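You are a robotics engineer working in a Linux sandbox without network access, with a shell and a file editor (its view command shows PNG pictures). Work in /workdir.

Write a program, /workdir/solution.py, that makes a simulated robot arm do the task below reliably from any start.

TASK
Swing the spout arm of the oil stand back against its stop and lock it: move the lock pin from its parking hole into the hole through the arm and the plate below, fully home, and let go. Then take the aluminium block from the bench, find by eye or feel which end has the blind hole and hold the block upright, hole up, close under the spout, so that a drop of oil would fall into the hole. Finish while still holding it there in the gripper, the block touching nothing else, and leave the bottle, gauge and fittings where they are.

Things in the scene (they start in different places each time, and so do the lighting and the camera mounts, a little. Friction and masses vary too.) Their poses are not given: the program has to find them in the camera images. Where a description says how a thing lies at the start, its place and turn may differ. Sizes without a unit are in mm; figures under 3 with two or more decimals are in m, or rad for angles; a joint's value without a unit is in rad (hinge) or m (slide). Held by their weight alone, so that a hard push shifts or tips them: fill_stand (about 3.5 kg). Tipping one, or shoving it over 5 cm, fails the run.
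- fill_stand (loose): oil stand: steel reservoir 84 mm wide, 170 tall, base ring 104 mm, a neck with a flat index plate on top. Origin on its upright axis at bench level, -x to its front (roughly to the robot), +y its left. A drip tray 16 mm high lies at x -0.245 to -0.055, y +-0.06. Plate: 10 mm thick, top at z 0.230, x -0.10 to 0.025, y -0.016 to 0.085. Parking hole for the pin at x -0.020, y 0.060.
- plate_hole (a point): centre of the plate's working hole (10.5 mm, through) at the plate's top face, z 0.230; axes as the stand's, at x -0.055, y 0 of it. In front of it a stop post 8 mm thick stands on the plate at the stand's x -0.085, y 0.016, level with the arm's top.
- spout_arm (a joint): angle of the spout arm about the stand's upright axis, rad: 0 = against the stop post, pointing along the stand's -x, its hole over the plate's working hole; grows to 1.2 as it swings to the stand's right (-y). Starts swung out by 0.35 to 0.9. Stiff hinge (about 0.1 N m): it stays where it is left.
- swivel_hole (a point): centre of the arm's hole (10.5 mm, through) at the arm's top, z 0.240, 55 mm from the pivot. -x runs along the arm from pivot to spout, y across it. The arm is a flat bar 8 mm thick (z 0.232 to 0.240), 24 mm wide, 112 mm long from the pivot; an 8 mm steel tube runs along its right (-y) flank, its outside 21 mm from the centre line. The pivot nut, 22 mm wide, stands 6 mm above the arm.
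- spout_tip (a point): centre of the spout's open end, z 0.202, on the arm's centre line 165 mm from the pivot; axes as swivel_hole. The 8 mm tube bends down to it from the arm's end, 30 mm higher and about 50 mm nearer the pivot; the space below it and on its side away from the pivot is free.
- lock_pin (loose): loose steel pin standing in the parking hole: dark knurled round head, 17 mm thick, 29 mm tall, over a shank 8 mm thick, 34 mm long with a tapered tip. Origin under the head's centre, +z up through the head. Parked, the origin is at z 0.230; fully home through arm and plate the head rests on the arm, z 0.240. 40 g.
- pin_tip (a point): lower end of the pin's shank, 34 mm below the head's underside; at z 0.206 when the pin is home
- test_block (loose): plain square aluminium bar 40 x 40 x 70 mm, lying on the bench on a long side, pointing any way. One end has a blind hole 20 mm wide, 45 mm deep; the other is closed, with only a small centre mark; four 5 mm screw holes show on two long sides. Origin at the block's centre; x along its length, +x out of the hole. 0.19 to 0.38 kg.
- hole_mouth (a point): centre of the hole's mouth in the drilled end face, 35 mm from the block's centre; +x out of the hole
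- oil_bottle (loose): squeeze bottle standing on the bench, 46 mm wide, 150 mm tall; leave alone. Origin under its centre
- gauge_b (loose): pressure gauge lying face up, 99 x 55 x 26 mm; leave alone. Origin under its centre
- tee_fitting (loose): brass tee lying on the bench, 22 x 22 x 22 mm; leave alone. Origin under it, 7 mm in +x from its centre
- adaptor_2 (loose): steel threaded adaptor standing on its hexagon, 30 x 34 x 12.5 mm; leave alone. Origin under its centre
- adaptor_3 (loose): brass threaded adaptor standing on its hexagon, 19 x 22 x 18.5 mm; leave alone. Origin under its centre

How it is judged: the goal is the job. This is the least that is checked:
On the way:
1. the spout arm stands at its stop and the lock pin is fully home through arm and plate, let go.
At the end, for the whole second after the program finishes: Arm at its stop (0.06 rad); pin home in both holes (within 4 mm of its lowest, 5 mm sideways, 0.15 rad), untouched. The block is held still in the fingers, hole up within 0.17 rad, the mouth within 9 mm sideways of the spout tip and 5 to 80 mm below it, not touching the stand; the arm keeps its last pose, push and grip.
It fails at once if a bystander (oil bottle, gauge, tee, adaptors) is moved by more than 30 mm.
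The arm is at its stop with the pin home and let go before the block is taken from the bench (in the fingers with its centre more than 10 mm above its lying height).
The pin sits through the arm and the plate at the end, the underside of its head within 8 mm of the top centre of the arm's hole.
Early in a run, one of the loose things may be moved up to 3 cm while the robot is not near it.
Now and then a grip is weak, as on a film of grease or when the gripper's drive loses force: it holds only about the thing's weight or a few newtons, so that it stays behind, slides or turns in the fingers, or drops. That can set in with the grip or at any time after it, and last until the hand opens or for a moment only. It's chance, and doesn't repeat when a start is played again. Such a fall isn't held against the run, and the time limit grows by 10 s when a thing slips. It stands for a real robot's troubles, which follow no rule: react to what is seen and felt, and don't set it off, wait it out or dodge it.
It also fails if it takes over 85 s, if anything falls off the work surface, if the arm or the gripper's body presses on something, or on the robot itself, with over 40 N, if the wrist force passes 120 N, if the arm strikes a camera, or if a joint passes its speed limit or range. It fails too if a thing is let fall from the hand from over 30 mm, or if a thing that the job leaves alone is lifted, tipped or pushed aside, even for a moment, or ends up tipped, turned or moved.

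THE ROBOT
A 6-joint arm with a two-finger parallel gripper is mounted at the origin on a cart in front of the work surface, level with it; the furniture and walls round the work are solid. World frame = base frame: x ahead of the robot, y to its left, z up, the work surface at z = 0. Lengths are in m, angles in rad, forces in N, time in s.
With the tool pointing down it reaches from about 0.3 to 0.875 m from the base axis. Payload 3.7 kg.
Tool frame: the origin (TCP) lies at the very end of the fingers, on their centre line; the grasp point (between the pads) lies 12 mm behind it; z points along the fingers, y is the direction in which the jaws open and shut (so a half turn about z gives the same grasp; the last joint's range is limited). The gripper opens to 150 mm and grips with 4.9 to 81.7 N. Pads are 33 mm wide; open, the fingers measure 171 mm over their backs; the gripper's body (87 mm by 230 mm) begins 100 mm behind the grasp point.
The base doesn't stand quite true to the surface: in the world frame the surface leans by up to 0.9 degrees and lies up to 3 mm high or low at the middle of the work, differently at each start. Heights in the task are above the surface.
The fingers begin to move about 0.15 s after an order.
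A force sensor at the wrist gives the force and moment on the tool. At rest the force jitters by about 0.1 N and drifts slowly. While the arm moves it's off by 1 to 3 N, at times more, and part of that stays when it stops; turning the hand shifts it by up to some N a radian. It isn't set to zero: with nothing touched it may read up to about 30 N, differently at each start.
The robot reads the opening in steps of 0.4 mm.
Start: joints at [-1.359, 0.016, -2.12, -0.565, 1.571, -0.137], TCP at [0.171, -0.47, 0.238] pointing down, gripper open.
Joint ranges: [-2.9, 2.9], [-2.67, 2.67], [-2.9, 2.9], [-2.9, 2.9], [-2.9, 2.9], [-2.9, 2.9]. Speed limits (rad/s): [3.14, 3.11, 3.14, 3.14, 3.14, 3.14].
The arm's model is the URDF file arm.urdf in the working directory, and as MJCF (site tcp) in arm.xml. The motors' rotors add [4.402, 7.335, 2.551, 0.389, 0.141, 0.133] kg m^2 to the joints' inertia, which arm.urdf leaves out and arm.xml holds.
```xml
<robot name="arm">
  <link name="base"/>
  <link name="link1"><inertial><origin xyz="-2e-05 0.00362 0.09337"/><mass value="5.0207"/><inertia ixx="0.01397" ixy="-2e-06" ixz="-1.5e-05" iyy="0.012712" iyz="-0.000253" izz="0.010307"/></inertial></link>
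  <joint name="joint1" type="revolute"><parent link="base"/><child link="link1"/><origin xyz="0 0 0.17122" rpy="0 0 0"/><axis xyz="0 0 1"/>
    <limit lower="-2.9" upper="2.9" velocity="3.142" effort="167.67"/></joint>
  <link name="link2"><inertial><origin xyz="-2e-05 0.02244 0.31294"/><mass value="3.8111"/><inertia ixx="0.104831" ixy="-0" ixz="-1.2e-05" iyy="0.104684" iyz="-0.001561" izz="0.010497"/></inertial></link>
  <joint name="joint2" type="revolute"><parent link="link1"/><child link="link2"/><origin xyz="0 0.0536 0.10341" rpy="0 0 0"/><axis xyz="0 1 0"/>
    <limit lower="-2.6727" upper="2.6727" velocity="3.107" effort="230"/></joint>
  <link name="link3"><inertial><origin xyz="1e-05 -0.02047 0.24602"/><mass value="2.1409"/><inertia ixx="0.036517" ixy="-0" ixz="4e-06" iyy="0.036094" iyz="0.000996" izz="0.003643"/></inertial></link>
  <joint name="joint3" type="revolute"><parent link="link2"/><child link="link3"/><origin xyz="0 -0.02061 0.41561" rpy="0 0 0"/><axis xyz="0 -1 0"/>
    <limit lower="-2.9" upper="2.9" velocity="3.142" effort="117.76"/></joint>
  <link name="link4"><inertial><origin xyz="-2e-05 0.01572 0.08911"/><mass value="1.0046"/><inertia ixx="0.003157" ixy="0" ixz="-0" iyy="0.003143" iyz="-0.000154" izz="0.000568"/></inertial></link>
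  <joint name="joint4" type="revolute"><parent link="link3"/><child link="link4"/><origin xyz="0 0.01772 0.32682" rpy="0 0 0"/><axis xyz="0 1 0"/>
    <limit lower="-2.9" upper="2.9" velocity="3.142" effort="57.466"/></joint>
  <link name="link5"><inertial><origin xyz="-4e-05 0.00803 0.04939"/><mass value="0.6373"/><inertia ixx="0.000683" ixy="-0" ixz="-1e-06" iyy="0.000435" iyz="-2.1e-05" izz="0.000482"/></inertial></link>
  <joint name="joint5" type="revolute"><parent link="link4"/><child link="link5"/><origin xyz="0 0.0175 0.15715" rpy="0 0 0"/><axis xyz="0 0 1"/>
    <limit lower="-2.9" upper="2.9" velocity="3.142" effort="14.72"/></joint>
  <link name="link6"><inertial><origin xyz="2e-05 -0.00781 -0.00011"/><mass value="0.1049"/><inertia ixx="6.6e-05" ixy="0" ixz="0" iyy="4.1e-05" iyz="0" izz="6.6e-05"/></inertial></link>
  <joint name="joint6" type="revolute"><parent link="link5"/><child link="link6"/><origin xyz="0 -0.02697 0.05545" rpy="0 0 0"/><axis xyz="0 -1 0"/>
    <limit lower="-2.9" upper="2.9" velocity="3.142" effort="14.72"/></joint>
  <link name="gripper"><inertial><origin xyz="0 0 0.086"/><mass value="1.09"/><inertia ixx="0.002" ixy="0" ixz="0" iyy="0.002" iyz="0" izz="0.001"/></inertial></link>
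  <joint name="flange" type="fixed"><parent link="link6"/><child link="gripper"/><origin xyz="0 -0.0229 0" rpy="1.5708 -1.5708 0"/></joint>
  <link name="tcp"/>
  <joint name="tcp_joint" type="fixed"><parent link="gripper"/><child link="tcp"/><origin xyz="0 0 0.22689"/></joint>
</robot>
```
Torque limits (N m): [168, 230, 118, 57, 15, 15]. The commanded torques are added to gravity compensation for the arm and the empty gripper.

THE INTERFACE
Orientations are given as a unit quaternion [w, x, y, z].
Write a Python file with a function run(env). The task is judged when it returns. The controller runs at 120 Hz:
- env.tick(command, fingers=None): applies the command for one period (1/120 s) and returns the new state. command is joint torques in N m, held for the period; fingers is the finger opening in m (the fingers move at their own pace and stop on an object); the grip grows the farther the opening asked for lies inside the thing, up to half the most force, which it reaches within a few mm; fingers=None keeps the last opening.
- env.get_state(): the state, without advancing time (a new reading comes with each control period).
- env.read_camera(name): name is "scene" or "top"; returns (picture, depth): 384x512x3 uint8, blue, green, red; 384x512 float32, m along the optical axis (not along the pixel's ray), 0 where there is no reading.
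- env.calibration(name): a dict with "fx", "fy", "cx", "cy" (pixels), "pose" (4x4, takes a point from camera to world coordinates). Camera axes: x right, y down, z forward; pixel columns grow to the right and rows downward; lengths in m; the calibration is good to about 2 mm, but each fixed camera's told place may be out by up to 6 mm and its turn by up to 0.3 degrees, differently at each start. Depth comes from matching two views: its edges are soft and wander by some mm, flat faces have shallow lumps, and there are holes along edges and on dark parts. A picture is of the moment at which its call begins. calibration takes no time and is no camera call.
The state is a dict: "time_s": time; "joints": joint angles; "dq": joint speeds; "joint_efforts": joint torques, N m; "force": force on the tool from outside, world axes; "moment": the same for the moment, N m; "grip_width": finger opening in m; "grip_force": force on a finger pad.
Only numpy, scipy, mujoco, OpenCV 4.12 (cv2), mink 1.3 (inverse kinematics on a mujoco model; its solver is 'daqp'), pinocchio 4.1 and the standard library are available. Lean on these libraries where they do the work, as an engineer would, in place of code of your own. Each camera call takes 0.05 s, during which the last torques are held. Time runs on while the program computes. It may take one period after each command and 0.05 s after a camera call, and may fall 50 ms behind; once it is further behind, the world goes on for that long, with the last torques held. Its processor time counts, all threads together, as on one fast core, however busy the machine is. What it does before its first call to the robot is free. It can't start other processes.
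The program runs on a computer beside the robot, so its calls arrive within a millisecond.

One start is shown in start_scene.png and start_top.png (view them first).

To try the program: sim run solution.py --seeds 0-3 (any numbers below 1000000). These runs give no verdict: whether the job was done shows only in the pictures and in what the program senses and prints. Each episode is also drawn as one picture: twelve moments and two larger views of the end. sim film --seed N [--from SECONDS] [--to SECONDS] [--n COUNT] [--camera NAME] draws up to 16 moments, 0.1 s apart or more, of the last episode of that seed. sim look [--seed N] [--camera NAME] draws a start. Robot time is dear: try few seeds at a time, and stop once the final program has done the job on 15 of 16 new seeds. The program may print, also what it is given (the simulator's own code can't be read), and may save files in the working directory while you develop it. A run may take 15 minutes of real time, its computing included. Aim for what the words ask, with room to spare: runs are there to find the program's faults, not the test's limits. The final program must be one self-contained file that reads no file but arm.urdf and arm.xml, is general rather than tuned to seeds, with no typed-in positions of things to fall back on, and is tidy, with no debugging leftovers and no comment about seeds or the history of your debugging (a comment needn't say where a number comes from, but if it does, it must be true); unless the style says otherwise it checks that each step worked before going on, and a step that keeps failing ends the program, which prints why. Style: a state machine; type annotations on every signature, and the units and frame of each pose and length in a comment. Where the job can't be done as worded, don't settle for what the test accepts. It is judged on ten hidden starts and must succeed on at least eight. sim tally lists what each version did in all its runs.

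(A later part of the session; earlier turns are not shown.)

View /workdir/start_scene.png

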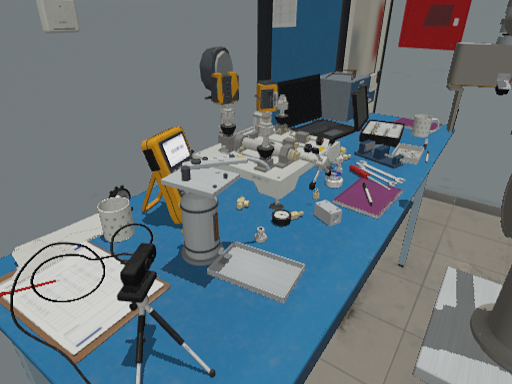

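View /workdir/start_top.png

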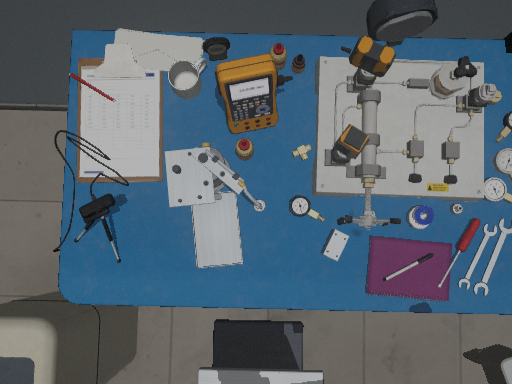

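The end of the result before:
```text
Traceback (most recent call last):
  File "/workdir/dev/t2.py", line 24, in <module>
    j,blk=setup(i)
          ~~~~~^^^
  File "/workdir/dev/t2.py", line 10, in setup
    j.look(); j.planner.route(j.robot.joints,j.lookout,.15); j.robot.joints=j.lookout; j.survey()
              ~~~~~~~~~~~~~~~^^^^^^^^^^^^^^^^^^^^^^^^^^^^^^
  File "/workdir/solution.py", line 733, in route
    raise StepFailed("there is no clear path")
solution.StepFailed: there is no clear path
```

```bash
cd /workdir; cat > /tmp/d.py <<'E'
import sys; sys.path.insert(0,'dev')
from t2 import *
D=pickle.load(open('data/s0.pkl','rb')); j=Job(Env()); j.robot.wait=lambda s=0:0; j.robot.view=lambda n,k:View(D[n],[f[n] for f in D['f'][:k]]); j.look()
print(j.lookout)
for s in np.linspace(0,1,11):
    q=j.robot.joints+s*(j.lookout-j.robot.joints); print(j.kinematics.tool(q)[:3,3],j.planner.clearance(q,.15))
o=j.planner.obstacles.data; k=(o[:,0]<.45)&(o[:,2]>.15)&(o[:,1]<0); print(k.sum(),o[k].min(0),o[k].max(0))
E
python /tmp/d.py
```

```text
[ 0.04 -0.57 -2.29 -0.15  1.57  0.19]
[ 0.17 -0.47  0.24] -0.0067810551024175825
[ 0.23 -0.43  0.25] -0.027284232580584006
[ 0.28 -0.37  0.26] -0.021574828589086735
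[ 0.32 -0.32  0.27] -0.005021180673479238
[ 0.34 -0.26  0.28] 0.025
[ 0.36 -0.2   0.28] 0.025
[ 0.37 -0.13  0.29] 0.025
[ 0.37 -0.07  0.29] 0.025
[ 0.36 -0.02  0.3 ] 0.025
[0.34 0.03 0.3 ] 0.025
[0.31 0.08 0.3 ] 0.025
1087 [ 0.25 -0.48  0.15] [ 0.29 -0.4   0.47]
```

```bash
cd /workdir; python - <<'E'
import re
p='parts/2_vision.py'; s=open(p).read()
s=s.replace('''stand: Pose, arm_angle: float) -> Array:
    """World points (m) on all that stands on the bench. The stand comes from its known shape;
    everything else is taken to be solid from its top down."""''','''stand: Pose, arm_angle: float, tool: Pose) -> Array:
    """World points (m) on all that stands on the bench, the hand (at `tool`, world) left out.
    The stand comes from its known shape; the rest is taken to be solid from its top down."""''')
s=s.replace('''    points = points[(np.hypot(points[:, 0], points[:, 1]) > 0.45) | (points[:, 2] < 0.2)]  # no hand
''','''    points = points[box_distance(into(tool, points) + 0.2 * Z, (0.09, 0.15, 0.28)) > 0]
''')
open(p,'w').write(s)
p='parts/4_job.py'; s=open(p).read()
s=s.replace("find_obstacles(self.top, self.bench, self.stand, self.arm_angle)","find_obstacles(self.top, self.bench, self.stand, self.arm_angle,\n                                   self.robot.tool())")
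open(p,'w').write(s)
E
cat parts/[1-4]*.py > solution.py; OMP_NUM_THREADS=1 python dev/t2.py
```

```text
(0, 0) CARRY_BLOCK dip 0.01 along -0.000 open 0.052 clr 0.003 j6 1.5 [ 0.72  0.62 -2.37 -0.75  0.01 -0.9 ] minx 0.37 maxz 0.16 2 123 0.06 0.16
(0, 3) CARRY_BLOCK dip -0.01 along 0.000 open 0.052 clr 0.003 j6 -1.7 [ 0.72  0.62 -2.38 -0.75 -0.01 -0.89] minx 0.35 maxz 0.21 2 175 0.05 0.23
(0, 2) CARRY_BLOCK dip 0.20 along 0.000 open 0.062 clr 0.018 j6 -0.1 [ 0.71  0.53 -2.31 -0.73  0.24 -1.02] minx 0.36 maxz 0.19 3 183 0.07 0.29
(0, -2) CARRY_BLOCK dip -0.20 along 0.000 open 0.062 clr 0.018 j6 -0.1 [ 0.7   0.72 -2.47 -0.77 -0.31  2.44] minx 0.36 maxz 0.26 3 124 0.06 0.13
(1, 0) FAIL there is no room to grasp the block 0 0.1
(1, 3) FAIL there is no room to grasp the block 0 0.1
(1, 2) FAIL there is no room to grasp the block 54 0.1
(1, -2) FAIL there is no room to grasp the block 54 0.1
(2, 0) CARRY_BLOCK dip 0.01 along 0.009 open 0.062 clr 0.009 j6 0.6 [ 0.56  0.65 -2.27 -0.74  0.01 -0.96] minx 0.44 maxz 0.19 6 54 0.08 0.08
(2, 3) CARRY_BLOCK dip -0.01 along -0.009 open 0.062 clr 0.009 j6 -2.5 [ 0.56  0.7  -2.27 -0.74 -0.01 -0.92] minx 0.40 maxz 0.25 6 124 0.07 0.14
(2, 2) CARRY_BLOCK dip -0.01 along -0.000 open 0.062 clr 0.003 j6 -1.0 [ 0.56  0.68 -2.27 -0.74 -0.01 -0.93] minx 0.39 maxz 0.16 79 161 0.05 0.46
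(2, -2) CARRY_BLOCK dip 0.01 along 0.000 open 0.062 clr 0.003 j6 2.2 [ 0.56  0.67 -2.27 -0.74  0.01 -0.95] minx 0.44 maxz 0.23 2 106 0.05 0.13
(3, 0) FAIL there is no room to grasp the block 54 0.1
(3, 3) FAIL there is no room to grasp the block 54 0.1
(3, 2) FAIL there is no room to grasp the block 8 0.1
(3, -2) FAIL there is no room to grasp the block 8 0.1
(4, 0) CARRY_BLOCK dip 0.01 along 0.000 open 0.062 clr 0.018 j6 0.5 [ 0.74  0.64 -2.42 -0.76  0.01 -0.85] minx 0.39 maxz 0.17 2 54 0.07 0.08
(4, 3) CARRY_BLOCK dip -0.01 along -0.000 open 0.062 clr 0.018 j6 0.5 [ 0.74  0.63 -2.42 -0.73 -0.01  2.32] minx 0.35 maxz 0.19 2 175 0.08 0.21
(4, 2) CARRY_BLOCK dip -0.19 along 0.000 open 0.062 clr 0.005 j6 -1.0 [ 0.72  0.75 -2.52 -0.82 -0.3  -0.66] minx 0.35 maxz 0.24 69 124 0.06 0.41
(4, -2) CARRY_BLOCK dip 0.19 along 0.000 open 0.062 clr 0.004 j6 -1.0 [ 0.73  0.55 -2.35 -0.7   0.23  2.2 ] minx 0.36 maxz 0.14 69 179 0.05 0.46
(5, 0) CARRY_BLOCK dip 0.01 along 0.000 open 0.062 clr 0.012 j6 0.7 [ 0.58  0.58 -2.52 -0.77  0.02 -0.81] minx 0.34 maxz 0.19 2 320 0.08 0.45
(5, 3) FAIL there is no clear path 403 0.6
(5, 2) FAIL there is no room to grasp the block 28 0.1
(5, -2) FAIL there is no room to grasp the block 28 0.1
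(6, 0) CARRY_BLOCK dip 0.00 along -0.000 open 0.062 clr 0.008 j6 0.5 [ 0.61  0.6  -2.47 -0.76  0.01 -0.84] minx 0.36 maxz 0.19 2 172 0.09 0.26
(6, 3) CARRY_BLOCK dip -0.00 along -0.000 open 0.062 clr 0.008 j6 0.5 [ 0.61  0.59 -2.46 -0.73 -0.01  2.32] minx 0.35 maxz 0.24 2 344 0.09 0.46
(6, 2) FAIL there is no room to grasp the block 17 0.1
(6, -2) FAIL there is no room to grasp the block 17 0.1
(7, 0) FAIL there is no room to grasp the block 22 0.1
(7, 3) FAIL there is no room to grasp the block 22 0.1
(7, 2) FAIL there is no room to grasp the block 96 0.1
(7, -2) FAIL there is no room to grasp the block 96 0.1
```

```bash
cd /workdir; cat > dev/t3.py <<'E'
import sys; sys.path.insert(0,'dev')
from t2 import *
np.set_printoptions(precision=3)
O=[]
for i in range(8):
    j,b=setup(i); o=j.planner.obstacles.data; o=o[np.argsort(o[:,2])]; S=1500
    im=np.zeros((500,960,3),'u1'); px=lambda p:(int((.34-p[1])*S),int((.66-p[0])*S))
    h=into(j.bench,o)[:,2]; C=cv2.applyColorMap(np.clip(np.sqrt(np.abs(h)/.3)*255,0,255).astype('u1')[:,None],cv2.COLORMAP_TURBO)[:,0]
    for p,c in zip(o,C): cv2.circle(im,px(p),3,c.tolist(),-1)
    for hx,hy in ((.035,.02),(.028,.115),(.0165,.0415)): cv2.polylines(im,[np.array([px(apply(b,(a*hx,c*hy,0))) for a,c in ((1,1),(1,-1),(-1,-1),(-1,1))])],True,(255,255,255))
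    cv2.putText(im,str(i),(10,30),0,1,(255,255,255)); O.append(im)
    T=b@turn(np.pi*X)@shift(.014*Z); print(i,[round(j.planner.box_clearance(T,x),3) for x in HAND_PARTS],j.planner.hand_clearance(T,.052))
    B=Box(np.linalg.inv(T)@b,BLOCK_HALF)
    for B in (B,Box(B.pose@turn(np.pi*Z),BLOCK_HALF)):
      if i in(1,3,7):
        for q in j.planner.uprights(apply(B.pose,MOUTH),B.pose[:3,0],j.under_spout()): print('   ',q,np.array([j.planner.clearance(q+s*BESIDE_SPOUT,.04,B) for s in (0,1)]))
    k=(abs(o[:,0]-.62)<.02)&(abs(o[:,1]+.14)<.015); print('pump',np.percentile(h[k],[50,90,100]))
cv2.imwrite('/tmp/h.png',np.vstack([np.hstack(O[i:i+2]) for i in (0,2,4,6)]))
E
python dev/t3.py
```

View /tmp/h.png

```text
0 [np.float64(0.006), np.float64(0.022), 0.025] 0.00306698707288718
pump [0.108 0.109 0.11 ]
1 [np.float64(-0.02), np.float64(0.008), np.float64(0.022)] -0.020148523952654943
    [ 0.466  0.678 -2.282 -0.71  -0.     2.25 ] [0.006 0.009]
    [ 0.466  0.595 -2.113 -0.138 -0.     2.571] [0.006 0.009]
    [ 0.466  0.603 -1.957  0.247 -0.     2.807] [0.006 0.009]
    [ 0.466  0.604 -1.951  0.261  0.     2.816] [0.006 0.009]
    [ 0.466  0.605 -1.943  0.277  0.     2.826] [0.006 0.009]
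    [ 0.466  0.819 -2.359 -1.178 -0.     2.   ] [0.006 0.009]
    [ 0.466  0.817 -1.467  1.17  -0.    -2.83 ] [0.006 0.009]
    [ 0.466  0.687 -2.29  -0.747 -0.    -0.911] [0.006 0.009]
    [ 0.466  0.597 -2.127 -0.176 -0.    -0.593] [0.006 0.009]
    [ 0.41   0.523 -2.07   0.549 -0.462 -0.   ] [0.022 0.025]
    [ 0.358  0.476 -2.176  0.49  -0.651 -0.   ] [0.022 0.025]
    [ 0.265  0.425 -2.289  0.427 -0.909 -0.   ] [0.022 0.025]
    [ 0.466  0.832 -2.362 -1.212  0.    -1.16 ] [0.006 0.009]
    [ 0.26   0.423 -2.293  0.425 -0.921 -0.   ] [0.022 0.025]
    [-0.57   0.703 -1.674  0.765  2.83  -0.   ] [-0.01  -0.027]
pump [0.107 0.109 0.11 ]
2 [0.025, np.float64(0.02), 0.025] -0.00013937412697686072
pump [0.108 0.11  0.111]
3 [np.float64(0.002), np.float64(-0.018), np.float64(0.021)] -0.018335210657944186
    [ 0.592  0.701 -2.217 -0.701  0.     2.217] [0.01  0.023]
    [ 0.592  0.622 -2.053 -0.138 -0.     2.537] [0.01  0.023]
    [ 0.592  0.638 -1.858  0.331 -0.     2.826] [0.01  0.023]
    [ 0.592  0.636 -1.863  0.32   0.     2.819] [0.01  0.023]
    [ 0.592  0.636 -1.864  0.316  0.     2.817] [0.01  0.023]
    [ 0.592  0.839 -2.29  -1.174 -0.     1.956] [0.01  0.023]
    [ 0.592  0.861 -1.36   1.233 -0.    -2.83 ] [0.01  0.023]
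    [ 0.592  0.71  -2.225 -0.739  0.    -0.945] [0.01  0.023]
    [ 0.592  0.624 -2.066 -0.177 -0.    -0.628] [0.01  0.023]
    [ 0.522  0.534 -2.032  0.575 -0.532 -0.   ] [0.022 0.025]
    [ 0.468  0.489 -2.131  0.521 -0.716 -0.   ] [0.022 0.025]
    [ 0.376  0.441 -2.237  0.464 -0.968 -0.   ] [0.022 0.025]
    [ 0.592  0.852 -2.293 -1.209  0.    -1.206] [0.01  0.023]
    [ 0.265  0.407 -2.313  0.422 -1.228 -0.   ] [0.022 0.025]
    [-0.394  0.75  -1.563  0.83   2.83  -0.   ] [-0.021 -0.015]
pump [0.107 0.108 0.109]
4 [0.025, np.float64(0.004), 0.025] 0.004435028478300882
pump [0.109 0.111 0.112]
5 [np.float64(0.011), np.float64(-0.013), 0.025] -0.012594059339782278
pump [0.109 0.11  0.11 ]
6 [np.float64(0.01), np.float64(-0.019), np.float64(0.024)] -0.019033150689691664
pump [0.108 0.109 0.112]
7 [0.025, 0.025, 0.025] -0.0030213822575357336
    [ 0.841  0.555 -2.548 -0.736 -0.     2.368] [0.022 0.025]
    [ 0.841  0.448 -2.361 -0.123 -0.     2.687] [0.022 0.025]
    [ 0.841  0.446 -2.289  0.064  0.     2.798] [0.022 0.025]
    [ 0.841  0.448 -2.268  0.114  0.     2.83 ] [0.022 0.025]
    [ 0.841  0.448 -2.268  0.114  0.     2.83 ] [0.022 0.025]
    [ 0.841  0.727 -2.641 -1.211 -0.     2.156] [0.022 0.025]
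    [ 0.841  0.632 -1.851  0.972 -0.    -2.828] [0.022 0.025]
    [ 0.841  0.566 -2.557 -0.773 -0.    -0.791] [0.022 0.025]
    [ 0.841  0.451 -2.375 -0.162 -0.    -0.477] [0.022 0.025]
    [ 0.805  0.403 -2.295  0.444 -0.324 -0.   ] [0.022 0.024]
    [ 0.728  0.336 -2.44   0.366 -0.588 -0.   ] [0.022 0.025]
    [ 0.593  0.279 -2.564  0.298 -0.9   -0.   ] [0.022 0.025]
    [ 0.841  0.742 -2.646 -1.246 -0.    -1.   ] [0.022 0.025]
    [ 0.596  0.28  -2.562  0.3   -0.893 -0.   ] [0.022 0.025]
    [-0.473  0.49  -2.106  0.545  2.83  -0.   ] [0.022 0.025]
pump [0.108 0.11  0.111]
```

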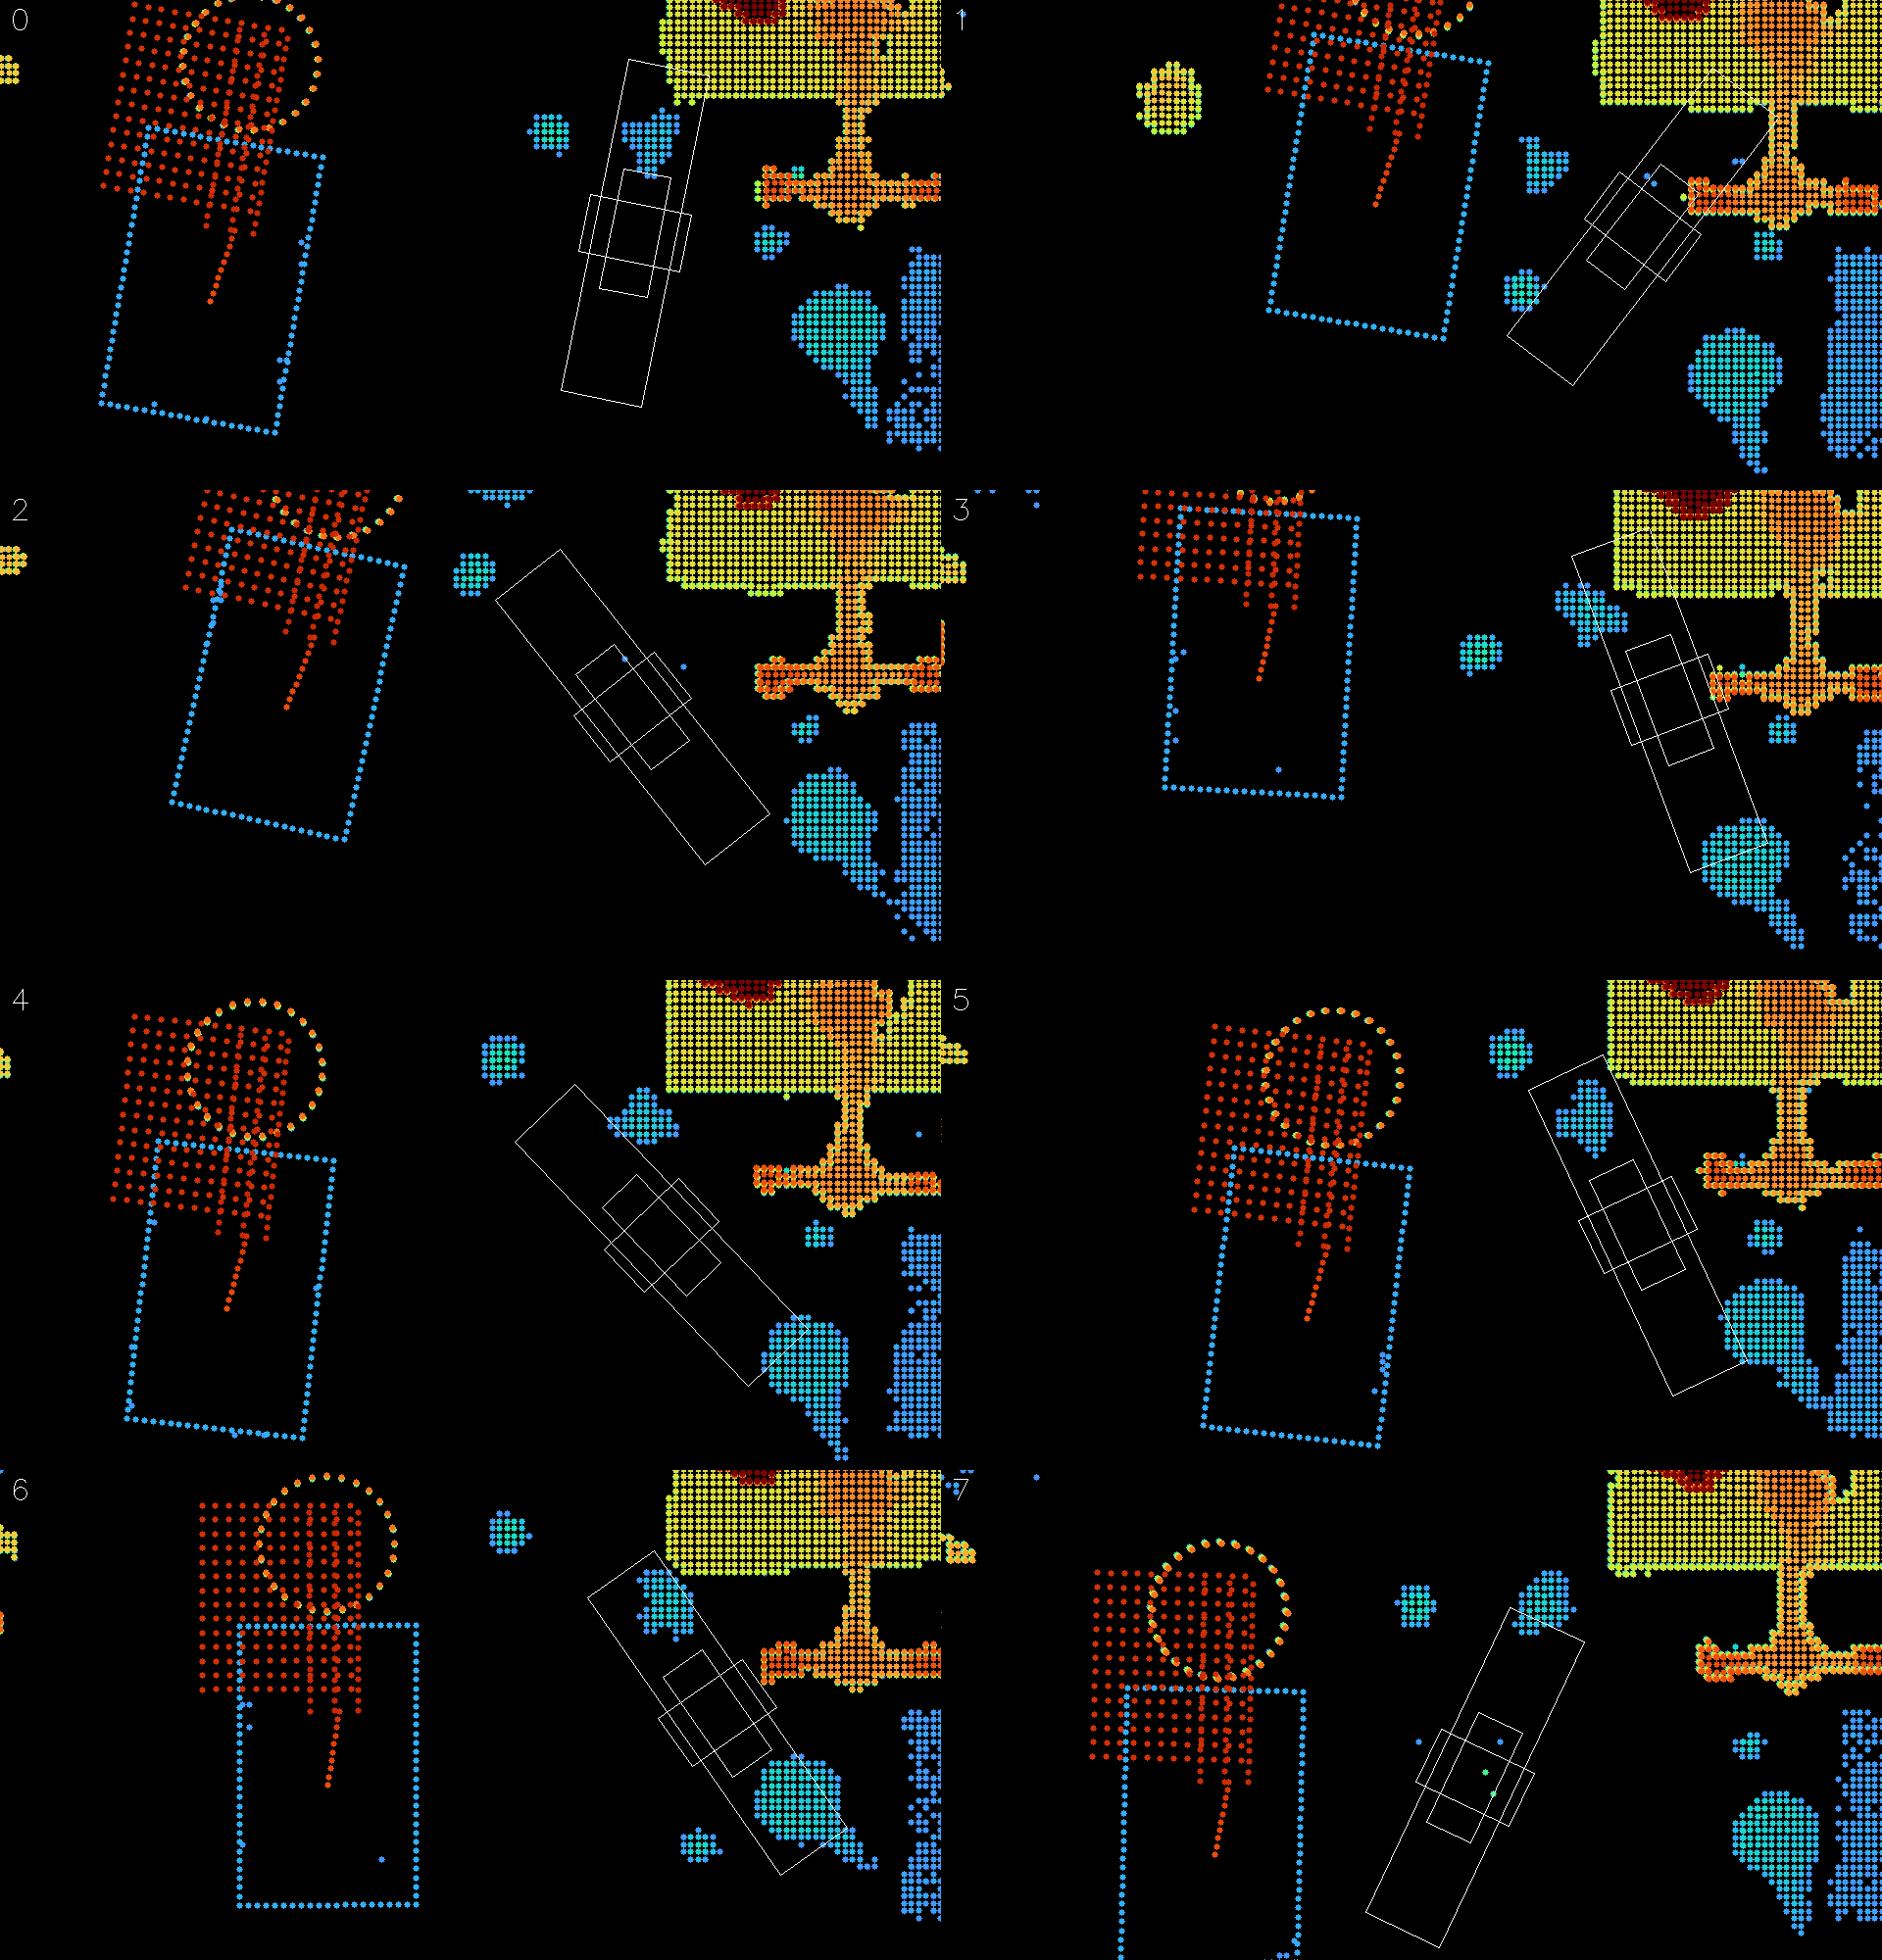

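```bash
cd /workdir; cat > dev/ed.py <<'E'
def sub(p,old,new):
    p='parts/'+{1:'1_base',2:'2_vision',3:'3_motion',4:'4_job'}[p]+'.py'; s=open(p).read(); assert s.count(old)==1,(s.count(old),old); open(p,'w').write(s.replace(old,new))
def span(p,a,b,new):
    p='parts/'+{1:'1_base',2:'2_vision',3:'3_motion',4:'4_job'}[p]+'.py'; s=open(p).read(); i=s.index(a); k=s.index(b,i) if b else len(s); open(p,'w').write(s[:i]+new+s[k:])
E
PYTHONPATH=dev python - <<'E'
from ed import *
span(2,'def find_obstacles',None,'''def find_obstacles(top: View, scene: View, bench: Pose, stand: Array, ignored: list[Box]) -> Array:
    """World points (m) on all that stands on the bench, but for the `ignored` boxes (world).
    The stand's points are given. The rest is taken to be solid from its top down, except
    where the scene camera sees through underneath."""
    covered = np.zeros(top.depth.shape, np.uint8)
    for column, row in top.pixels(stand[into(bench, stand)[:, 2] > 0.1]).round().astype(int):
        cv2.circle(covered, (column, row), 6, 1, -1)
    points = top.points(bench, sharp=True)
    lowest = np.where(top.bench_coloured(), 0.05, 0.010)  # m: depth smears out past an edge
    points = points[(covered == 0) & (points[..., 2] > lowest) & (points[..., 2] < 0.5)]
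    for box in ignored:
        points = points[box_distance(into(box.pose, apply(bench, points)), box.half) > box.radius]
    cell, rise = 0.005, 0.012  # m: spacing of the points across and upward
    corner, shape = np.array([0.25, -0.55]), (140, 220)  # m, bench frame: the map's origin; cells
    cells = np.round((points[:, :2] - corner) / cell).astype(int)
    mapped = np.all((cells >= 0) & (cells < shape), axis=1)
    tops = np.zeros(shape)
    np.maximum.at(tops, tuple(cells[mapped].T), points[mapped, 2])
    foot = ndimage.minimum_filter(tops, 3)
    layers = []
    for drop in np.arange(0, tops.max(), rise):
        exposed = (tops - drop >= foot) & (tops > drop)
        layer = np.c_[corner + cell * np.argwhere(exposed), tops[exposed] - drop]
        layers.append(apply(bench, layer))
    walls = np.vstack(layers[1:])
    free_to = cv2.erode(np.nan_to_num(scene.depth), np.ones((5, 5), np.uint8))
    solid = scene.sample(free_to, walls) < into(scene.pose, walls)[:, 2] + 0.02
    return np.vstack([stand, layers[0], walls[solid]])


''')
sub(2,'''    def grey(self)''','''    def bench_coloured(self) -> Array:
        """Mask of the pixels that have the work surface's blue."""
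        return self.blue > 1.5 * self.red

    def grey(self)''')
sub(2,"[top.blue > 1.5 * top.red]","[top.bench_coloured()]")
span(3,'class Box(','class Grasp','')
sub(1,'''def shift(''','''class Box(NamedTuple):
    """A box with rounded edges."""
    pose: Pose  # of its centre, in the frame named where the box is made
    half: Array  # m, without the rounding
    radius: float = 0.0  # m


def shift(''')
span(3,'HAND_PARTS =','APPROACH =','''HAND_PARTS = (  # m, tool frame
    Box(shift((0, 0, -0.174)), np.array([0.028, 0.115, 0.053])),  # body
    Box(shift((0, 0, -0.118)), np.array([0.024, 0.075, 0.008])),  # finger carriages
    Box(shift((-0.046, 0, -0.135)), np.array([0.020, 0.022, 0.026])),  # camera
    Box(shift((0, 0, -0.280)), 0.040 * Z, 0.036))  # last joint
ARM_PARTS = (  # m, in the named link's frame
    ("link4", Box(shift((0, 0.0175, 0.100)), 0.090 * Z, 0.038)),
    ("link4", Box(shift((0, -0.045, 0)), 0.055 * Y, 0.045)),
    ("link3", Box(shift((0, -0.030, 0.250)), 0.070 * Z, 0.050)))
''')
span(3,'        for width in np.linspace(0, 1, 400)','            path = joint_path(start, *vias','''        for trial in range(1500):
            width = min(1.0, trial / 60)
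            inward, lead, roll_lead, pitch = width * random.uniform((0, -0.4, -0.1, -0.2),
                                                                    (0.25, 0.4, 0.6, 0.8))
            upward = min(0.35, trial / 2500 if load else trial / 400)
            vias = []
            for share in (0.25, 0.5, 0.75):
                position = ends[0] + share * (ends[1] - ends[0])
                radius = np.hypot(position[0], position[1])
                drawn_in = max(min(radius, 0.37), radius - inward * random.uniform(0.4, 1))
                position[:2] *= drawn_in / radius
                position[2] += upward * random.uniform(0.2, 1)
                shares = np.clip(share + np.r_[np.full(5, lead), roll_lead], 0, 1)
                blend = start + shares * (goal - start)
                blend[3] += pitch * abs(np.cos(blend[4]))  # free when the hand points sideways
                vias.append(self.kinematics.carry_to(np.zeros(3), position, blend))
''')
span(3,'    def grasps(','    def uprights','''    def grasps(self, bar: Pose, half: Array) -> Iterator[tuple[Grasp, Box]]:
        """Clear grasps, best first, on a box (world pose; half sizes in m) with the jaws along
        its y axis. With each comes the box in the tool frame."""
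        height = into(self.bench, bar[:3, 3])[2]
        ranked = []
        for jaw, lean, along, slack, shallow in product(
                (bar[:3, 1], -bar[:3, 1]), np.linspace(-1, 1, 11), np.linspace(-0.5, 0.5, 5),
                (0.022, 0.012), (0.0, 0.007)):
            level = np.cross(Z, jaw) / np.linalg.norm(np.cross(Z, jaw))
            tool = shift(apply(bar, along * half * X))
            tool[:3, :3] = np.c_[level, jaw, np.cross(level, jaw)]
            depth = (height - 0.006 - PAD_HALF_WIDTH * abs(np.sin(lean))) / np.cos(lean)
            tool = tool @ turn(lean * Y) @ shift((min(depth, 0.014) - shallow) * Z)
            cost = abs(lean) + 1.5 * abs(along) - 30 * slack + 50 * shallow
            ranked.append((cost, len(ranked), False, tool, 2 * half[1] + slack))
        heapq.heapify(ranked)
        while ranked:
            cost, number, measured, tool, opening = heapq.heappop(ranked)
            load = Box(np.linalg.inv(tool) @ bar, half)
            if not measured:
                room = min(self.ROOM, self.hand_clearance(tool, opening))
                if room > self.SNUG:
                    heapq.heappush(ranked, (cost + 100 * (self.ROOM - room), number, True,
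                                            tool, opening))
            elif grasp := self.approach(tool, opening, load):
                yield grasp, load

''')
sub(3,"wanted in free space\n","wanted in free space\n    SNUG = 0.004  # m: the least clearance at a grasp\n")
sub(3,"self.clearance(there, opening) < 0.002","self.clearance(there, opening) < self.SNUG")
sub(3,"(0, 0.33, 0.67)) < 0.002","(0, 0.33, 0.67)) < self.SNUG")
sub(1,"from collections import Counter","import heapq\nfrom collections import Counter")
span(3,'    def lay_downs',None,'''    def lay_downs(self, block: Box, spout: Array) -> Iterator[Grasp]:
        """Ways to lay the held block (tool frame) on its side on a free patch of bench, best
        first. The patch is looked for to the right of the spout (m, world)."""
        spots = lattice(np.arange(0.42, 0.56, 0.02), spout[1] - np.arange(0.1, 0.4, 0.02), 0)
        spots = apply(self.bench, spots)
        room = cKDTree(self.obstacles.data[:, :2], balanced_tree=False).query(spots[:, :2])[0]
        rolls = [turn(k * np.pi / 2 * X) @ np.linalg.inv(block.pose) for k in range(4)]
        from_above = rolls[int(np.argmin([roll[2, 2] for roll in rolls]))]
        opening = grip_width(block) + 0.022
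        headings = (-1.3, 1.8, -0.7, 2.4, -1.9, 1.2)  # rad, world
        for spot, heading in product(spots[np.argsort(-room)[:24:2]], headings):
            tool = shift(spot + (BLOCK_HALF[2] + 0.004) * Z) @ turn(heading * Z) @ from_above
            if self.hand_clearance(tool, opening, block) > 0.008:
                if grasp := self.approach(tool, opening, block):
                    yield grasp


''')
sub(3,'class Planner:','''def grip_width(load: Box) -> float:
    """Width (m) between the fingers of a load given in the tool frame."""
    return 2 * load.half[np.abs(load.pose[1, :3]).argmax()]


class Planner:''')
sub(3,"        if not -0.8 < block.pose[2, 0] < 0.25:  # else the hand would meet the spout or the bench\n            return None","        if not -0.8 < block.pose[2, 0] < 0.25 or abs(block.pose[1, 0]) > 0.5:\n            return None  # the hand would meet the spout or the bench, or cover the hole")
span(4,'    def look(self)','    def go(','''    def look(self) -> None:
        """Find the bench, the stand and its arm, and line the scene camera up on the stand."""
        self.top, self.scene = self.view("top"), self.robot.view("scene", 2)
        self.bench = find_bench(self.top)
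        self.stand = find_stand(self.top, self.bench)
        self.robot.wait(3 * PERIOD)
        self.arm_angle = find_arm_angle(self.top, self.stand)
        self.corrections["scene"] = shift(scene_offset(self.scene, self.stand))
        self.scene.pose = self.corrections["scene"] @ self.scene.pose
        self.map_obstacles()

    def map_obstacles(self, *ignored: Box) -> None:
        """Make a planner from the last look, leaving out the hand and any boxes (world) given."""
        hand = Box(self.robot.tool() @ shift(-0.2 * Z), np.array([0.09, 0.15, 0.28]))
        stand = apply(self.stand, stand_points(self.arm_angle))
        obstacles = find_obstacles(self.top, self.scene, self.bench, stand, [hand, *ignored])
        self.planner = Planner(self.robot, self.bench, obstacles)

''')
span(4,'        self.scene = self.robot.view("scene", 2)\n        self.corrections["scene"] = shift(scene_offset(self.scene, self.stand))\n        self.scene.pose = self.corrections["scene"] @ self.scene.pose\n        parked','        parked','')
span(4,'        others = self.planner.obstacles.data','        grasp, following','        self.map_obstacles(Box(shift(0.004 * Z) @ block, BLOCK_HALF, 0.008))\n')
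sub(4,"self.robot.grasp(2 * BLOCK_HALF[1])","self.robot.grasp(grip_width(self.block))")
sub(4,"        if not self.robot.grips(2 * BLOCK_HALF[1]):","        if not self.robot.grips(grip_width(self.block)):")
sub(4,"        if self.robot.grips(2 * BLOCK_HALF[1]):","        if self.robot.grips(grip_width(self.block)):")
sub(4,"width = 2 * load.half[1]","width = grip_width(load)")
span(4,'        place, grasps = self.under_spout(), []','    def carry_block','''        place = self.under_spout()
        sides = [pose for pose in (block, block @ turn(np.pi / 2 * X)) if abs(pose[2, 1]) < 0.5]
        for pose in sides:
            for grasp, self.block in islice(self.planner.grasps(pose, BLOCK_HALF), 40):
                if self.planner.hold(self.block, place) is not None:
                    return grasp, State.CARRY_BLOCK
        bars = [(pose, BLOCK_HALF) for pose in sides]
        if len(sides) == 1:
            bars.insert(0, (sides[0] @ turn(np.pi / 2 * Z), BLOCK_HALF[[1, 0, 2]]))  # by its ends
        for pose, half in bars:
            for grasp, _ in islice(self.planner.grasps(pose, half), 200):
                self.block = Box(np.linalg.inv(grasp.tool) @ block, BLOCK_HALF)
                if next(self.planner.lay_downs(self.block, place[:3, 3]), None):
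                    return grasp, State.LAY_BLOCK
        raise StepFailed("there is no room to grasp the block")

''')
sub(1,"import product","import islice, product")
sub(3,"        spots = lattice(np.arange(0.42","""        rolls = [turn(k * np.pi / 2 * X) @ np.linalg.inv(block.pose) for k in range(4)]
        from_above = rolls[int(np.argmin([roll[2, 2] for roll in rolls]))]
        if from_above[2, 2] > -0.6:
            return
        spots = lattice(np.arange(0.42""")
sub(3,"""[0]
        rolls = [turn(k * np.pi / 2 * X) @ np.linalg.inv(block.pose) for k in range(4)]
        from_above = rolls[int(np.argmin([roll[2, 2] for roll in rolls]))]
""","[0]\n")
s=open('dev/t2.py').read()
a=s.index("    blk=find_block");b=s.index("def trial")
s=s[:a]+"""    blk=find_block(j.top,j.scene,j.bench); j.map_obstacles(Box(shift(0.004*Z)@blk,BLOCK_HALF,.008)); o=j.planner.obstacles.data.copy()
    k=apply(j.stand,stand_points(0)); o[:len(k)]=k; j.arm_angle=0; j.planner=Planner(j.robot,j.bench,o); return j,blk
"""+s[b:]
open('dev/t2.py','w').write(s)
E
cat parts/[1-4]*.py > solution.py; OMP_NUM_THREADS=1 python dev/t2.py
```

```text
(0, 0) CARRY_BLOCK dip 0.21 along 0.000 open 0.052 clr 0.005 j6 1.6 [ 0.73  0.52 -2.31 -0.73  0.24 -1.02] minx 0.36 maxz 0.16 2 38 0.14 0.05
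(0, 3) CARRY_BLOCK dip -0.21 along -0.000 open 0.052 clr 0.005 j6 1.6 [ 0.72  0.72 -2.49 -0.78 -0.32  2.45] minx 0.36 maxz 0.18 2 126 0.14 0.16
(0, 2) CARRY_BLOCK dip 0.20 along 0.000 open 0.062 clr 0.018 j6 -0.1 [ 0.71  0.53 -2.31 -0.73  0.24 -1.02] minx 0.36 maxz 0.19 3 169 0.04 0.22
(0, -2) CARRY_BLOCK dip -0.20 along 0.000 open 0.062 clr 0.018 j6 -0.1 [ 0.7   0.72 -2.47 -0.77 -0.31  2.44] minx 0.36 maxz 0.18 3 177 0.04 0.24
(1, 0) LAY_BLOCK dip 0.00 along -0.000 open 0.082 clr 0.014 j6 0.3 [-0.59  0.39 -2.65 -1.5   1.78 -1.41] minx 0.41 maxz 0.07 2 1 0.30 0.03
(1, 3) LAY_BLOCK dip -0.00 along 0.000 open 0.082 clr 0.014 j6 0.3 [-0.59  0.34 -2.63 -1.43  1.78 -1.46] minx 0.41 maxz 0.08 9 1 0.41 0.03
(1, 2) FAIL there is no room to grasp the block 334 1.2
(1, -2) FAIL there is no room to grasp the block 334 1.2
(2, 0) CARRY_BLOCK dip 0.01 along -0.000 open 0.062 clr 0.018 j6 0.6 [ 0.56  0.67 -2.27 -0.74  0.01 -0.94] minx 0.38 maxz 0.16 2 70 0.04 0.11
(2, 3) CARRY_BLOCK dip -0.01 along -0.000 open 0.062 clr 0.018 j6 -2.6 [ 0.56  0.68 -2.27 -0.74 -0.01 -0.94] minx 0.39 maxz 0.16 2 82 0.04 0.12
(2, 2) CARRY_BLOCK dip -0.01 along -0.009 open 0.062 clr 0.013 j6 -1.0 [ 0.56  0.7  -2.27 -0.75 -0.01 -0.92] minx 0.36 maxz 0.19 28 170 0.04 0.36
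(2, -2) CARRY_BLOCK dip 0.01 along 0.009 open 0.062 clr 0.013 j6 2.2 [ 0.56  0.65 -2.27 -0.74  0.01 -0.96] minx 0.39 maxz 0.17 2 70 0.04 0.10
(3, 0) FAIL there is no room to grasp the block 368 1.4
(3, 3) FAIL there is no room to grasp the block 368 1.3
(3, 2) LAY_BLOCK dip -0.00 along 0.000 open 0.082 clr 0.004 j6 0.9 [-0.23  0.27 -2.36 -0.89  1.49  2.69] minx 0.43 maxz 0.08 7 8 0.56 0.03
(3, -2) LAY_BLOCK dip 0.00 along -0.000 open 0.082 clr 0.004 j6 0.9 [-0.22  0.27 -2.37 -0.9   1.48  2.66] minx 0.43 maxz 0.08 6 7 0.58 0.04
(4, 0) CARRY_BLOCK dip 0.01 along 0.000 open 0.062 clr 0.018 j6 0.5 [ 0.74  0.64 -2.42 -0.76  0.01 -0.85] minx 0.36 maxz 0.17 2 146 0.04 0.20
(4, 3) CARRY_BLOCK dip -0.01 along -0.000 open 0.062 clr 0.018 j6 0.5 [ 0.74  0.63 -2.42 -0.73 -0.01  2.32] minx 0.37 maxz 0.14 2 89 0.04 0.13
(4, 2) CARRY_BLOCK dip -0.19 along 0.009 open 0.062 clr 0.013 j6 2.2 [ 0.71  0.77 -2.52 -0.79 -0.32  2.52] minx 0.36 maxz 0.17 2 200 0.06 0.29
(4, -2) CARRY_BLOCK dip 0.19 along -0.009 open 0.062 clr 0.013 j6 -1.0 [ 0.73  0.52 -2.35 -0.7   0.23  2.19] minx 0.36 maxz 0.15 2 89 0.06 0.13
(5, 0) CARRY_BLOCK dip 0.01 along 0.000 open 0.052 clr 0.016 j6 0.7 [ 0.58  0.58 -2.52 -0.77  0.02 -0.81] minx 0.35 maxz 0.22 2 344 0.05 0.51
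(5, 3) CARRY_BLOCK dip -0.01 along 0.000 open 0.052 clr 0.016 j6 0.7 [ 0.58  0.59 -2.52 -0.74 -0.02  2.37] minx 0.35 maxz 0.22 2 344 0.05 0.50
(5, 2) FAIL there is no room to grasp the block 258 0.9
(5, -2) FAIL there is no room to grasp the block 260 0.9
(6, 0) CARRY_BLOCK dip 0.20 along 0.000 open 0.062 clr 0.012 j6 0.6 [ 0.6   0.5  -2.4  -0.74  0.25 -0.97] minx 0.36 maxz 0.21 3 384 0.06 0.60
(6, 3) CARRY_BLOCK dip -0.20 along 0.000 open 0.062 clr 0.012 j6 0.6 [ 0.58  0.71 -2.58 -0.79 -0.35  2.53] minx 0.35 maxz 0.23 3 235 0.05 0.30
(6, 2) FAIL there is no room to grasp the block 72 0.8
(6, -2) FAIL there is no room to grasp the block 72 0.8
(7, 0) CARRY_BLOCK dip 0.02 along 0.000 open 0.062 clr 0.018 j6 1.8 [ 0.75  0.56 -2.55 -0.77  0.02 -0.8 ] minx 0.36 maxz 0.24 2 459 0.04 0.59
(7, 3) CARRY_BLOCK dip -0.02 along -0.000 open 0.062 clr 0.018 j6 -1.3 [ 0.75  0.58 -2.57 -0.78 -0.02 -0.78] minx 0.36 maxz 0.23 2 296 0.04 0.36
(7, 2) CARRY_BLOCK dip -0.01 along -0.000 open 0.062 clr 0.018 j6 0.2 [ 0.75  0.57 -2.56 -0.77 -0.01 -0.79] minx 0.34 maxz 0.45 2 819 0.04 1.27
(7, -2) CARRY_BLOCK dip 0.01 along 0.000 open 0.062 clr 0.018 j6 0.2 [ 0.75  0.55 -2.55 -0.74  0.01  2.36] minx 0.36 maxz 0.22 3 344 0.04 0.41
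```

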